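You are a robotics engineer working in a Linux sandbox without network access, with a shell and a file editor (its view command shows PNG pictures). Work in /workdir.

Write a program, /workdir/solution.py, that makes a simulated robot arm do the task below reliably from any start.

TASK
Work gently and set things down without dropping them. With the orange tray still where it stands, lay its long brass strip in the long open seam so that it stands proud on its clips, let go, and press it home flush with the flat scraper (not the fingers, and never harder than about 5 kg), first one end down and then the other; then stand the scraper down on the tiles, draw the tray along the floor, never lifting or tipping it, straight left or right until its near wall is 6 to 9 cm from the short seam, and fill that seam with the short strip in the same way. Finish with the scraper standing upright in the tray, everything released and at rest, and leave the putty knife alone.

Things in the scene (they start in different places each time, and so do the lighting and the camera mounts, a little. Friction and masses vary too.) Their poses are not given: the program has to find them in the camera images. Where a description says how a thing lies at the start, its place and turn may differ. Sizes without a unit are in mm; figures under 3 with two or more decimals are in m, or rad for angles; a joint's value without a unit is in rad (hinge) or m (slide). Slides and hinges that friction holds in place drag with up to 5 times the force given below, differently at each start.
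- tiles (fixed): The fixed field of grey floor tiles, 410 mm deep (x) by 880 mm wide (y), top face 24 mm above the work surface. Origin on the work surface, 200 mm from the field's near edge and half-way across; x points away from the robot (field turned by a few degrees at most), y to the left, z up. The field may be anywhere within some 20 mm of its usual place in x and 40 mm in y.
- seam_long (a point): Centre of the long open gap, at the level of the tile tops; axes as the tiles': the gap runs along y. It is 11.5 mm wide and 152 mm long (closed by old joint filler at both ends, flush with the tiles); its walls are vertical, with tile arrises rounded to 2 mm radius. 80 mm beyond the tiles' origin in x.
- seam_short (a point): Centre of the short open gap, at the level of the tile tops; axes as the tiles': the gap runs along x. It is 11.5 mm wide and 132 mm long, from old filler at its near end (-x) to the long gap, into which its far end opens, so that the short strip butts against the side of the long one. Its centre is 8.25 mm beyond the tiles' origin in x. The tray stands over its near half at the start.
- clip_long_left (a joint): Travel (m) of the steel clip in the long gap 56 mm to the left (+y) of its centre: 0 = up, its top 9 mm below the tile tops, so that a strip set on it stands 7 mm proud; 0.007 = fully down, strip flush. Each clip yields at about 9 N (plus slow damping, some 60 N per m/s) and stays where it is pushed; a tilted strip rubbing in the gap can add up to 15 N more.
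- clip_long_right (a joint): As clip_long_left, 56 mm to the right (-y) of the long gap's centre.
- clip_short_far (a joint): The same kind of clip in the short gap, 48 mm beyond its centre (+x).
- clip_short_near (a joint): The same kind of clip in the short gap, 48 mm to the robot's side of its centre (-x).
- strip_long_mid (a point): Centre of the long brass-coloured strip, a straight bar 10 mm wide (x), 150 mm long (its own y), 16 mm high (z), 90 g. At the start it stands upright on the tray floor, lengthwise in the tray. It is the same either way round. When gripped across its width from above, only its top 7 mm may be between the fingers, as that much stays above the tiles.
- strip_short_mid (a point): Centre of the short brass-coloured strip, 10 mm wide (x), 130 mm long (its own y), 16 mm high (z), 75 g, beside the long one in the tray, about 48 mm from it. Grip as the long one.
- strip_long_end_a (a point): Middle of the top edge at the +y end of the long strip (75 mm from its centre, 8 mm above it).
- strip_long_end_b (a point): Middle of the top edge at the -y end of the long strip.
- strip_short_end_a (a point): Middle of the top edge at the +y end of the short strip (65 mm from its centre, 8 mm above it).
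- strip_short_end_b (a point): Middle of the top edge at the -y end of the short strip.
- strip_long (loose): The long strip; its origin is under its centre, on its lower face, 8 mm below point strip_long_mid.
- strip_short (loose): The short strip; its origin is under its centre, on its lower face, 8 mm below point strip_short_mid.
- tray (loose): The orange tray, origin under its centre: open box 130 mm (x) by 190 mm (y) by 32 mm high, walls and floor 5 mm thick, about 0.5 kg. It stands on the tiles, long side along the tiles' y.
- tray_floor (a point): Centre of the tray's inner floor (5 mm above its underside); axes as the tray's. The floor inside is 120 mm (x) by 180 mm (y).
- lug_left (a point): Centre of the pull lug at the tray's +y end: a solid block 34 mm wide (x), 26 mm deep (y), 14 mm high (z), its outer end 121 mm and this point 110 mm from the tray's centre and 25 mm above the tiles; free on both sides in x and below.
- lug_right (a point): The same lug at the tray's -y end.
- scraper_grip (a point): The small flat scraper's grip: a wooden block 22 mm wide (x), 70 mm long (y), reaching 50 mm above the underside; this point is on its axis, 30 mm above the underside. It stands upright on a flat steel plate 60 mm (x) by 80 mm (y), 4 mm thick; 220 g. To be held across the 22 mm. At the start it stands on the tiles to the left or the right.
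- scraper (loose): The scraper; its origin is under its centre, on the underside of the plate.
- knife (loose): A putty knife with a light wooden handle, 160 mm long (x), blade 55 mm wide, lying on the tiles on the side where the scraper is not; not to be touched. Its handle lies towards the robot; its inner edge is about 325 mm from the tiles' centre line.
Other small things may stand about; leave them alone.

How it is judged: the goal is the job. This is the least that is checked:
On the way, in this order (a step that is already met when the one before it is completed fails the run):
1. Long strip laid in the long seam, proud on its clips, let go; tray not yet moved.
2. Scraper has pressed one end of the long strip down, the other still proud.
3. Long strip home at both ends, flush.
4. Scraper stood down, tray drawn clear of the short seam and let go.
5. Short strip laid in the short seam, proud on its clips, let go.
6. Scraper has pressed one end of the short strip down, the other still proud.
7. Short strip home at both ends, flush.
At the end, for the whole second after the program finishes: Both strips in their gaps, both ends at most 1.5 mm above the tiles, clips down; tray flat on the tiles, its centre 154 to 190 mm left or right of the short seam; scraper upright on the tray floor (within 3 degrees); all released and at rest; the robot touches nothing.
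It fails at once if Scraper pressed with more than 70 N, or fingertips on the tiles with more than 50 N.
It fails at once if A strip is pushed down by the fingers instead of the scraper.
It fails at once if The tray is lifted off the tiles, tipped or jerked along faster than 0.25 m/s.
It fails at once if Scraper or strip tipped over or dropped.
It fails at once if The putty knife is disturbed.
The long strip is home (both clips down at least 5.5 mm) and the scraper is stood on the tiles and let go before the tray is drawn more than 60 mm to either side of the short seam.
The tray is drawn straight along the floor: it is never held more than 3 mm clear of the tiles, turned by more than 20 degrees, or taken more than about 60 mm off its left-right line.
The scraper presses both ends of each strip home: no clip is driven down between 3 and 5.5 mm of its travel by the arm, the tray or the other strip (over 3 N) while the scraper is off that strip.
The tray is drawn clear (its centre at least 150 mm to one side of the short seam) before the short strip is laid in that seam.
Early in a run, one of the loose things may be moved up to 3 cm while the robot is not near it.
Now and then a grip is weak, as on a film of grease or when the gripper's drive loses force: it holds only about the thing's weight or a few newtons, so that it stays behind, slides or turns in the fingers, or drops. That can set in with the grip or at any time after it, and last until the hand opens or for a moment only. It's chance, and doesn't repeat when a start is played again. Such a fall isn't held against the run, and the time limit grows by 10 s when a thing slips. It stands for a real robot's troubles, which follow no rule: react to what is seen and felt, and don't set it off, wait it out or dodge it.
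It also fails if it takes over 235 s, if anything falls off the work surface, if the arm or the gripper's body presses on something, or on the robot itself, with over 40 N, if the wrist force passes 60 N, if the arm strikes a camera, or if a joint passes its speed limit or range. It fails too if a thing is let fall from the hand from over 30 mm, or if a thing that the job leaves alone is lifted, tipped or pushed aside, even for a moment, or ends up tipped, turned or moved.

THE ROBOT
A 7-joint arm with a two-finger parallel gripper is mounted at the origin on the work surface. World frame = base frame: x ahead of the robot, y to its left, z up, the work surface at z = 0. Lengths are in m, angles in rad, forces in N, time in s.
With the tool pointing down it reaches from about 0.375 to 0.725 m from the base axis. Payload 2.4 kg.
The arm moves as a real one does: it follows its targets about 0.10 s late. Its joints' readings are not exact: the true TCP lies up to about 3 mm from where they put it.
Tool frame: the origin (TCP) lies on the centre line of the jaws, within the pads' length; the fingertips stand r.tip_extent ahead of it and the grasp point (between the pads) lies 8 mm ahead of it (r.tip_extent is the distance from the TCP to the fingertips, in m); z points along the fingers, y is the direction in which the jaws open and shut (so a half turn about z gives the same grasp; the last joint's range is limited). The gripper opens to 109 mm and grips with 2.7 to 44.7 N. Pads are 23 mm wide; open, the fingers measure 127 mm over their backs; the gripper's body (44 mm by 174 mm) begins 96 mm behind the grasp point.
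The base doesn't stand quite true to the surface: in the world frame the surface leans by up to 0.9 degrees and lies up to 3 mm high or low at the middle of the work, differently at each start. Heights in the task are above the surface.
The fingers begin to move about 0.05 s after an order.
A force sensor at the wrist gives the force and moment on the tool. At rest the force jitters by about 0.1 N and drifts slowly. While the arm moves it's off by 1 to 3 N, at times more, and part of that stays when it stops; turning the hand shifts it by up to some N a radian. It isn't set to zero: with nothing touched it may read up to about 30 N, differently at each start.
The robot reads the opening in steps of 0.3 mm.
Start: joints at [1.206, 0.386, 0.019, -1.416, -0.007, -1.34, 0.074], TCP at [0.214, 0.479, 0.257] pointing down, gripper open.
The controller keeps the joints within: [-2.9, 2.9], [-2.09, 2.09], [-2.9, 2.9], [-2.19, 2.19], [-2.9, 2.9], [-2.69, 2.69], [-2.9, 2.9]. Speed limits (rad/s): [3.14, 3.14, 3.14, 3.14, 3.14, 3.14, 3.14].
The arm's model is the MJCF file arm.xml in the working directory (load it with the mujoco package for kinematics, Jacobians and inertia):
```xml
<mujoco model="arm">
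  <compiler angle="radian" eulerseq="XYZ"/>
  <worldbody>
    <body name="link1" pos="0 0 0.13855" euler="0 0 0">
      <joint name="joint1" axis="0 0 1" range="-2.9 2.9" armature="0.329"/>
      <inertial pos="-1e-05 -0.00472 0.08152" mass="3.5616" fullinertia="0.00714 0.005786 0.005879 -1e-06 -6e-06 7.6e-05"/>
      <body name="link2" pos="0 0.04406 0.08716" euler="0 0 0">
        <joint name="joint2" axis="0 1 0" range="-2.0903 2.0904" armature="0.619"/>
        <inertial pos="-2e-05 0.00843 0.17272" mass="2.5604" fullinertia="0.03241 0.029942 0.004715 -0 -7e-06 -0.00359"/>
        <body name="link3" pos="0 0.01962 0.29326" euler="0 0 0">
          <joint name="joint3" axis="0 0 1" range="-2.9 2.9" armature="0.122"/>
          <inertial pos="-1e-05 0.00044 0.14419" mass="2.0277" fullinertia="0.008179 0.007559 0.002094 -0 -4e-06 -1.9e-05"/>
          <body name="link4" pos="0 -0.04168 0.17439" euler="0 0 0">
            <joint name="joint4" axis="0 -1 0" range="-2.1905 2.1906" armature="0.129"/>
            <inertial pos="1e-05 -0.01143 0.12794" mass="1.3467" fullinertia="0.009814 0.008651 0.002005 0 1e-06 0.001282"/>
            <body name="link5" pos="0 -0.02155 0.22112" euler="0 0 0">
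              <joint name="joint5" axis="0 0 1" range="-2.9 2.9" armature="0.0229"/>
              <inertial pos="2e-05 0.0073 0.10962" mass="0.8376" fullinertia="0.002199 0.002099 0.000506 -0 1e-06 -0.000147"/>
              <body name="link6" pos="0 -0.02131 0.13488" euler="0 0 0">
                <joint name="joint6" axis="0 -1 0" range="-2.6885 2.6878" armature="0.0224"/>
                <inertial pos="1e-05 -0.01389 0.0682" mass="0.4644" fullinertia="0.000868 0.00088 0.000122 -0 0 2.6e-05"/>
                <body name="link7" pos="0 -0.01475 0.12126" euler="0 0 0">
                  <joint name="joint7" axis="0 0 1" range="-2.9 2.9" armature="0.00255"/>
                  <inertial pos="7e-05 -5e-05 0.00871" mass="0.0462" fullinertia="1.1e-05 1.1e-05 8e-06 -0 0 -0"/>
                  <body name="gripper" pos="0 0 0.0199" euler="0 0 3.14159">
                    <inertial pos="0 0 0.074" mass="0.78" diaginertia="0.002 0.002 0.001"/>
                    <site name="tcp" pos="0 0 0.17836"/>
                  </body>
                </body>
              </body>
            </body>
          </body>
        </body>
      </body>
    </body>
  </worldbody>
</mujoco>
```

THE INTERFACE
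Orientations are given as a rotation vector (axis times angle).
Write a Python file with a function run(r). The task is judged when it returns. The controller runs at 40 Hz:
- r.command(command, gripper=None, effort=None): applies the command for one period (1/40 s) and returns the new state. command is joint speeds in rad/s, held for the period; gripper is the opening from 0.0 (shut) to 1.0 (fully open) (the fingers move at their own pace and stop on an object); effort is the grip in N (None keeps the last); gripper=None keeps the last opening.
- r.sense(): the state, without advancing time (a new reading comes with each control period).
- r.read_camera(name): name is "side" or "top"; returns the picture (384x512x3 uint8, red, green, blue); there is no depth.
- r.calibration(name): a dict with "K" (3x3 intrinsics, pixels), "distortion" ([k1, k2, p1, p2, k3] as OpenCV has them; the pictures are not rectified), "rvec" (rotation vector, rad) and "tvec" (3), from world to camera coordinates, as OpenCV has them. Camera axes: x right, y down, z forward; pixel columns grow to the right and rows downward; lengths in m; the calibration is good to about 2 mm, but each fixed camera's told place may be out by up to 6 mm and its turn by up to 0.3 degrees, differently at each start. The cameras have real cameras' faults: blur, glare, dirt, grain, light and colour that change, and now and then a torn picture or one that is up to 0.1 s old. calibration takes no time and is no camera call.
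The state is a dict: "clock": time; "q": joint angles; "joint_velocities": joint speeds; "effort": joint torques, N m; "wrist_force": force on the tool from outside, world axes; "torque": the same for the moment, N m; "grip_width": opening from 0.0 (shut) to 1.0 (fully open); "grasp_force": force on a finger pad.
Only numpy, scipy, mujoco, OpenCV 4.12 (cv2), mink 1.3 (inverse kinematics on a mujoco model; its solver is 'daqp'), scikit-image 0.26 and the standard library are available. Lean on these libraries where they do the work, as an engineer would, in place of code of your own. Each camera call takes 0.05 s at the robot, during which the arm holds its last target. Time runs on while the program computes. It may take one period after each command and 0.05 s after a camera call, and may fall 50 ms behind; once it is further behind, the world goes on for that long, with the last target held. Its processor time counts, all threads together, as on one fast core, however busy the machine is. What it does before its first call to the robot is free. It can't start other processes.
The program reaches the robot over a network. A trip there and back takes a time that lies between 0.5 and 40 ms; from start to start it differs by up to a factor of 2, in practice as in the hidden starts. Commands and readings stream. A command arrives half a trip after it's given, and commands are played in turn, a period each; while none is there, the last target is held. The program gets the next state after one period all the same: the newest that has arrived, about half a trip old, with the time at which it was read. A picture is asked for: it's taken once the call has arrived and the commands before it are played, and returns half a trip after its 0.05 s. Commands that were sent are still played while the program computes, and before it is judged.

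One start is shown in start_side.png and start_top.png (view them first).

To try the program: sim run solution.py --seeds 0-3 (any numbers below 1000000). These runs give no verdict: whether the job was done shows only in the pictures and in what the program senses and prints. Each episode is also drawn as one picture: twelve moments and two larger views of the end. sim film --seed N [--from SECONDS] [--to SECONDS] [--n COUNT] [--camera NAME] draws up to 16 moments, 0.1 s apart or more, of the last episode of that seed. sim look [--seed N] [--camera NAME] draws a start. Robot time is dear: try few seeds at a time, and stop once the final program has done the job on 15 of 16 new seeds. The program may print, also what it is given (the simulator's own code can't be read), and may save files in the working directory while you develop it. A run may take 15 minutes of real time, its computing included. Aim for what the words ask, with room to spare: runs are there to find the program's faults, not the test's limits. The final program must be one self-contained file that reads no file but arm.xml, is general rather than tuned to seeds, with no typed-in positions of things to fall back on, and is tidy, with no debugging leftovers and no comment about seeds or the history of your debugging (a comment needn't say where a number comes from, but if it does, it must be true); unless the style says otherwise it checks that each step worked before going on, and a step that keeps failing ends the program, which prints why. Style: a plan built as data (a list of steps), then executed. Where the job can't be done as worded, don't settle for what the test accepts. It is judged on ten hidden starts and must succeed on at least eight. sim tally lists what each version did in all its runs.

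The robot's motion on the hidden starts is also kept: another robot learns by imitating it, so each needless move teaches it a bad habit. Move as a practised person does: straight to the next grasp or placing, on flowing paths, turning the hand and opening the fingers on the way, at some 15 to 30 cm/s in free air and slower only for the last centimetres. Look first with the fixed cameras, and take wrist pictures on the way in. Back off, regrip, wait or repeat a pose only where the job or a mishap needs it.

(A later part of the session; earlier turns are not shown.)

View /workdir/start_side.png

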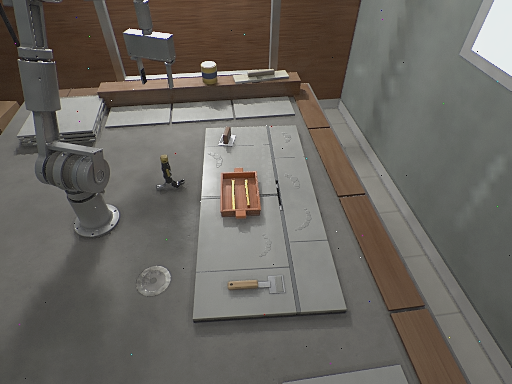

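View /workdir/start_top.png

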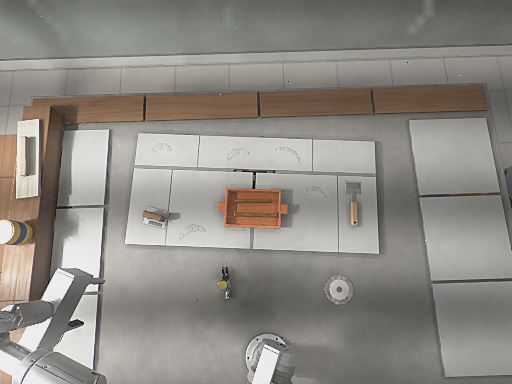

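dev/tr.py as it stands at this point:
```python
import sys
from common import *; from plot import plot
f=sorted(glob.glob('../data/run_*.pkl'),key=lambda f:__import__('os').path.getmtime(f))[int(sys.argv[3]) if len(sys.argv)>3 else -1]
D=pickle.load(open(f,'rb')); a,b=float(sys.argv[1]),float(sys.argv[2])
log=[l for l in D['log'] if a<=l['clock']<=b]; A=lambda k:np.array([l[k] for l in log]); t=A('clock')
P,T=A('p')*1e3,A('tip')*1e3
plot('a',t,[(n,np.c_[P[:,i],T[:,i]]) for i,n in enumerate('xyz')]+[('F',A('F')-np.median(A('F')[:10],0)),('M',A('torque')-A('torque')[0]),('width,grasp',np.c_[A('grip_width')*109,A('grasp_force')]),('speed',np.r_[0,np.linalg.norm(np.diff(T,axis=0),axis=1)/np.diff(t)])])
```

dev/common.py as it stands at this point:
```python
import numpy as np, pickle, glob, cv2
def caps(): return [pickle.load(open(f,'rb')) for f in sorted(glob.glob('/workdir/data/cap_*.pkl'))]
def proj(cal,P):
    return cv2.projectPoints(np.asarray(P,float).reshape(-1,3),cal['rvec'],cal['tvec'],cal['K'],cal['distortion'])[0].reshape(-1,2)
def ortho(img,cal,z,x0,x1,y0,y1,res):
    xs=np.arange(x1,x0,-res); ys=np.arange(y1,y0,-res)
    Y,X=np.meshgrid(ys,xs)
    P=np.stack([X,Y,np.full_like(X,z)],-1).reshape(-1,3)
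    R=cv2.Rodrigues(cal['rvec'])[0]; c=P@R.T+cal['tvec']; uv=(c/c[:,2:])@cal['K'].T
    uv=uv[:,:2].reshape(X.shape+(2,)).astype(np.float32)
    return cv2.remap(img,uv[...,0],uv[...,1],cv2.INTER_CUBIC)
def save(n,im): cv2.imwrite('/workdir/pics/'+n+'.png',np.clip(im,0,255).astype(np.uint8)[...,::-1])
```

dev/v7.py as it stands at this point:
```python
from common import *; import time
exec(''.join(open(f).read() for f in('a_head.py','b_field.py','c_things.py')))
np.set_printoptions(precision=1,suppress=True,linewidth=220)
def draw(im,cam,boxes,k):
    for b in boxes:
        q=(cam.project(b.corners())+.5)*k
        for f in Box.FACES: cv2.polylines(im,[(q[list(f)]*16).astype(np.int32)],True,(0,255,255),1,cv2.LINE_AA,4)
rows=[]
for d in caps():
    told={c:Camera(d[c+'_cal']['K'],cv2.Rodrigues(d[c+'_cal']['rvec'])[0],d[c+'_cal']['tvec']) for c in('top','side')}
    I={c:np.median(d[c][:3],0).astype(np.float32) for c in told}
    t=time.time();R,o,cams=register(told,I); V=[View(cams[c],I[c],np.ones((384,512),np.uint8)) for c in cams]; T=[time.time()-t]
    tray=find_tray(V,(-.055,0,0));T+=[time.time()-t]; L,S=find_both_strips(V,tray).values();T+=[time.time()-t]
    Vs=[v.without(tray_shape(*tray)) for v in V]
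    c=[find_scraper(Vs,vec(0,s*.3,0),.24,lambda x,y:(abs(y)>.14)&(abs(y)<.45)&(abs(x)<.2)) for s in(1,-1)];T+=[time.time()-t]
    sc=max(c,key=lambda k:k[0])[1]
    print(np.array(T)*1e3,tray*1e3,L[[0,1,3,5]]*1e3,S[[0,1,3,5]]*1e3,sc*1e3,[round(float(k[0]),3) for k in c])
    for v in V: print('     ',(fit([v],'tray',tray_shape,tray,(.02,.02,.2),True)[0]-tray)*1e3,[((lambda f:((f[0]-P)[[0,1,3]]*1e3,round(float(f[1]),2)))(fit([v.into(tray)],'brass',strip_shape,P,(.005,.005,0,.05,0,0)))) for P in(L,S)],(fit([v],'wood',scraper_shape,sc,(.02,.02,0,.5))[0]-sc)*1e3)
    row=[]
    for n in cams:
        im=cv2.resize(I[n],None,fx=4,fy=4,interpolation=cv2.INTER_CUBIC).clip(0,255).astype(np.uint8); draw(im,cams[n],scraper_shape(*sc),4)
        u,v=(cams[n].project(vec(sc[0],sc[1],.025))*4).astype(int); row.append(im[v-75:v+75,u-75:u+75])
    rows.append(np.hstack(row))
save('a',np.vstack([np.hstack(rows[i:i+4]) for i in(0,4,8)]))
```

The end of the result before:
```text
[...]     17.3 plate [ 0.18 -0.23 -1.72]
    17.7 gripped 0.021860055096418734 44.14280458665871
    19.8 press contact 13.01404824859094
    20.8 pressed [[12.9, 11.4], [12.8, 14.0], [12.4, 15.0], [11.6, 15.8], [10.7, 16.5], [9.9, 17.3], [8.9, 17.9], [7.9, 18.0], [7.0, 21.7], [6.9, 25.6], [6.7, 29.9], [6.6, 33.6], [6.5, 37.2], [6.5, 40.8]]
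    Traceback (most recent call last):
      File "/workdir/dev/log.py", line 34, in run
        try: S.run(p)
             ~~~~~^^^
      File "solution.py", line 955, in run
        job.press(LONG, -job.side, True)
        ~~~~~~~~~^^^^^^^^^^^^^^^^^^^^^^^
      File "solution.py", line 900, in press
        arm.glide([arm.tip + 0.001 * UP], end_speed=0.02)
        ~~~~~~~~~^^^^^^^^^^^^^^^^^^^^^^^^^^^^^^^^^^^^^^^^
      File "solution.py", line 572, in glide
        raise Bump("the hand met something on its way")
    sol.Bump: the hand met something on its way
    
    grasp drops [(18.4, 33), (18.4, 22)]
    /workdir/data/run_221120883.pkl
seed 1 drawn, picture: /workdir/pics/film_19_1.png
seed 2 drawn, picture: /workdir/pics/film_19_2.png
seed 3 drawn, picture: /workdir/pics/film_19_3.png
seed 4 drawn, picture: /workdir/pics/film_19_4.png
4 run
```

```bash
cd /workdir/dev; sed -i "s|^f=sorted.*|f='../data/run_%s.pkl'%sys.argv[3] if len(sys.argv)>3 else sorted(glob.glob('../data/run_*.pkl'),key=__import__('os').path.getmtime)[-1]|" tr.py; python tr.py 17.3 21.5 221120883; cat > gf.py <<'E'
import sys
from common import *
for n,a,b in [('221126997',17,18.3),('221120883',18.2,19.9),('221154659',35.6,39),('220900875',5.8,10)]:
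    D=pickle.load(open('../data/run_%s.pkl'%n,'rb')); print(n,[(round(l['clock'],2),round(l['grasp_force'],1),round(l['grip_width']*109,1)) for l in D['log'] if a<l['clock']<b][::1 if b-a<2 else 4])
E
python gf.py; cd ..; sim film --seed 4 --from 17.6 --to 21 --n 12
```

View /workdir/pics/a.png

```text
221126997 [(17.02, 4.3, 45.9), (17.04, 4.2, 45.1), (17.07, 3.9, 42.9), (17.09, 3.9, 40.2), (17.12, 3.8, 36.9), (17.14, 7.3, 33.6), (17.17, 8.5, 30.1), (17.19, 8.7, 26.5), (17.22, 7.1, 23.0), (17.24, 36.8, 21.9), (17.27, 17.1, 21.9), (17.29, 9.0, 22.1), (17.32, 6.8, 22.1), (17.34, 6.0, 22.1), (17.37, 5.5, 22.1), (17.39, 5.2, 22.1), (17.42, 5.0, 22.1), (17.44, 4.3, 22.1), (17.47, 3.2, 22.1), (17.49, 3.8, 22.1), (17.52, 4.5, 22.1), (17.54, 4.8, 22.1), (17.57, 4.9, 22.1), (17.59, 4.9, 22.1), (17.62, 4.9, 22.1), (17.64, 4.9, 22.1), (17.67, 4.9, 22.1), (17.69, 4.9, 22.1), (17.72, 4.9, 22.1), (17.74, 4.9, 22.1), (17.77, 4.9, 21.9), (17.79, 4.9, 21.9), (17.82, 4.9, 21.9), (17.84, 4.9, 21.9), (17.87, 0.0, 17.8)]
221120883 [(18.22, 44.0, 21.9), (18.24, 44.0, 21.9), (18.27, 44.0, 21.9), (18.29, 44.0, 21.9), (18.32, 44.0, 21.9), (18.34, 44.0, 21.9), (18.37, 44.0, 21.9), (18.39, 33.4, 21.9), (18.42, 22.0, 21.9), (18.44, 19.1, 21.9), (18.47, 18.1, 21.9), (18.49, 17.8, 21.9), (18.52, 44.0, 21.9), (18.54, 44.0, 21.9), (18.57, 44.0, 21.9), (18.59, 44.0, 21.9), (18.62, 44.0, 21.9), (18.64, 44.0, 21.9), (18.67, 44.0, 21.9), (18.69, 44.0, 21.9), (18.72, 44.0, 21.9), (18.74, 44.0, 21.9), (18.77, 44.0, 21.9), (18.79, 44.0, 21.9), (18.82, 44.0, 21.9), (18.84, 44.0, 21.9), (18.87, 44.0, 21.9), (18.89, 44.0, 21.9), (18.92, 44.0, 21.9), (18.94, 44.0, 21.9), (18.97, 44.0, 21.9), (18.99, 44.0, 21.9), (19.02, 44.0, 21.9), (19.04, 44.0, 21.9), (19.07, 44.0, 21.9), (19.09, 44.0, 21.9), (19.12, 44.0, 21.9), (19.14, 44.0, 21.9), (19.17, 44.0, 21.9), (19.19, 44.0, 21.9), (19.22, 44.0, 21.9), (19.24, 44.0, 21.9), (19.27, 44.0, 21.9), (19.29, 44.0, 21.9), (19.32, 44.0, 21.9), (19.34, 44.0, 21.9), (19.37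, 44.0, 21.9), (19.39, 44.0, 21.9), (19.42, 44.0, 21.9), (19.44, 44.0, 21.9), (19.47, 44.0, 21.9), (19.49, 44.0, 21.9), (19.52, 44.0, 21.9), (19.54, 44.0, 21.9), (19.57, 44.0, 21.9), (19.59, 44.0, 21.9), (19.62, 44.0, 21.9), (19.64, 44.0, 21.9), (19.67, 44.0, 21.9), (19.69, 44.0, 21.9), (19.72, 44.0, 21.9), (19.74, 44.0, 21.9), (19.77, 44.0, 21.9), (19.79, 44.0, 21.9), (19.82, 44.0, 21.9), (19.84, 44.0, 21.9), (19.87, 44.0, 21.9), (19.89, 44.0, 21.9)]
221154659 [(35.62, 40.0, 9.3), (35.73, 40.0, 9.3), (35.83, 22.0, 9.6), (35.92, 21.7, 9.6), (36.02, 21.7, 9.6), (36.12, 21.7, 9.6), (36.23, 21.7, 9.6), (36.33, 21.7, 9.6), (36.42, 21.7, 9.6), (36.52, 21.7, 9.6), (36.62, 21.7, 9.6), (36.73, 21.7, 9.6), (36.83, 21.7, 9.6), (36.92, 21.7, 9.6), (37.02, 21.7, 9.6), (37.12, 21.7, 9.6), (37.23, 21.7, 9.6), (37.33, 21.7, 9.6), (37.42, 21.7, 9.6), (37.52, 21.7, 9.6), (37.62, 21.7, 9.6), (37.73, 21.7, 9.6), (37.83, 21.7, 9.6), (37.92, 21.7, 9.6), (38.02, 21.7, 9.6), (38.12, 21.7, 9.6), (38.23, 21.7, 9.6), (38.33, 21.7, 9.6), (38.42, 21.7, 9.6), (38.52, 21.7, 9.6), (38.62, 21.7, 9.6), (38.73, 21.7, 9.6), (38.83, 21.7, 9.6), (38.92, 21.7, 9.6)]
220900875 [(5.82, 0.0, 23.0), (5.92, 40.8, 9.3), (6.02, 40.0, 9.3), (6.12, 30.8, 9.3), (6.22, 17.0, 9.6), (6.32, 16.9, 9.6), (6.42, 16.9, 9.6), (6.52, 16.9, 9.6), (6.62, 16.9, 9.6), (6.72, 16.9, 9.6), (6.82, 16.9, 9.6), (6.92, 16.9, 9.6), (7.02, 16.9, 9.6), (7.12, 16.9, 9.6), (7.22, 16.9, 9.6), (7.32, 16.9, 9.6), (7.42, 16.9, 9.6), (7.52, 16.9, 9.6), (7.62, 16.9, 9.6), (7.88, 16.9, 9.6), (7.97, 16.9, 9.6), (8.07, 16.9, 9.6), (8.18, 16.9, 9.6), (8.28, 16.9, 9.6), (8.38, 16.9, 9.6), (8.47, 16.9, 9.6), (8.57, 16.9, 9.6), (8.68, 16.9, 9.6), (8.78, 16.9, 9.6), (8.88, 16.9, 9.6), (8.97, 16.9, 9.6), (9.07, 16.9, 9.6), (9.18, 16.9, 9.6), (9.28, 16.9, 9.6), (9.38, 16.9, 9.6), (9.47, 16.9, 9.6), (9.57, 16.9, 9.6), (9.68, 16.9, 9.6), (9.78, 40.0, 9.3), (9.88, 40.0, 9.3), (9.97, 40.0, 9.3)]
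picture: /workdir/pics/part_1_4.png
```

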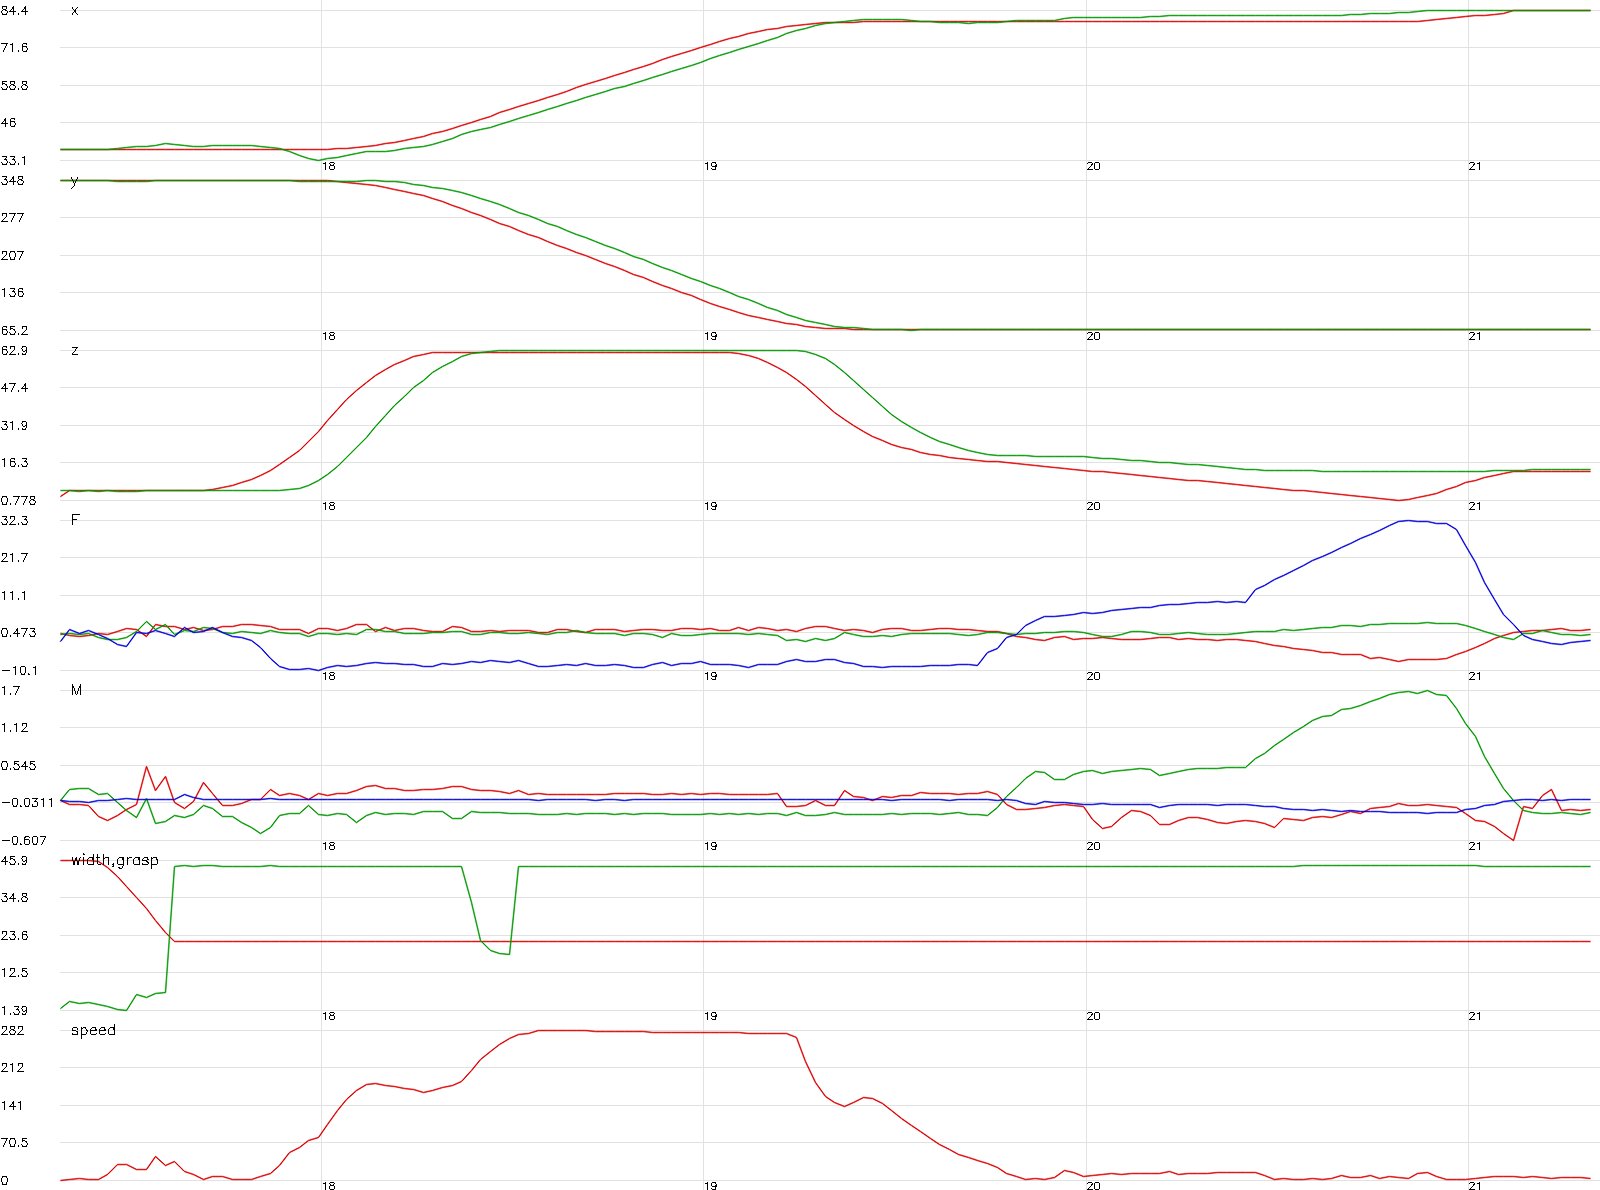

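```bash
cd /workdir/dev; cat > held.py <<'E'
from common import *
exec(''.join(open(f).read() for f in('a_head.py','b_field.py','c_things.py')))
np.set_printoptions(precision=2,suppress=True,linewidth=220)
def cases():
    for f in sorted(glob.glob('../data/run_*.pkl'),key=__import__('os').path.getmtime):
        D=pickle.load(open(f,'rb')); P=D['pics']
        tri=[i for i in range(6,len(P)-2) if all(p[1]=='side' and p[0]==P[i][0] for p in P[i:i+3]) and not (P[i-1][0]==P[i][0])]
        for h,i in zip(D['held'],tri):
            if len(h)<7: continue
            K,R,t,clear=h[3][0]; im=np.median([p[2] for p in P[i:i+3]],0).astype(np.float32)
            k=0 if h[0]=='long' else 1; true=h[4].copy(); true[k]=h[6]
            yield h[0],k,Camera(K,R,t),im,clear,h[1],true
if __name__=='__main__':
  rows=[]
  for n,k,cam,im,clear,exp,true in cases():
    v=View(cam,im,clear); u,w=cam.project(true[:3]).astype(int); Z=7; row=[]
    for a in(im,np.dstack([v.maps['brass']*500+50]*3)*(0.5+.5*clear[...,None])):
        c=cv2.resize(a[w-22:w+22,u-26:u+26],None,fx=Z,fy=Z,interpolation=cv2.INTER_NEAREST).clip(0,255).astype(np.uint8)
        if len(row):
            q=(cam.project(strip_shape(*true)[0].corners())+.5-[u-26,w-22])*Z
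            for f in Box.FACES: cv2.polylines(c,[(q[list(f)]*16).astype(np.int32)],True,(255,0,0),1,cv2.LINE_AA,4)
        row.append(c)
    rows.append(np.hstack(row))
  rows=rows[-12:]+[rows[0]*0]; save('a',np.vstack([np.hstack(rows[i:i+2]) for i in range(0,len(rows)-1,2)]))
E
python held.py
```

View /workdir/pics/a.png

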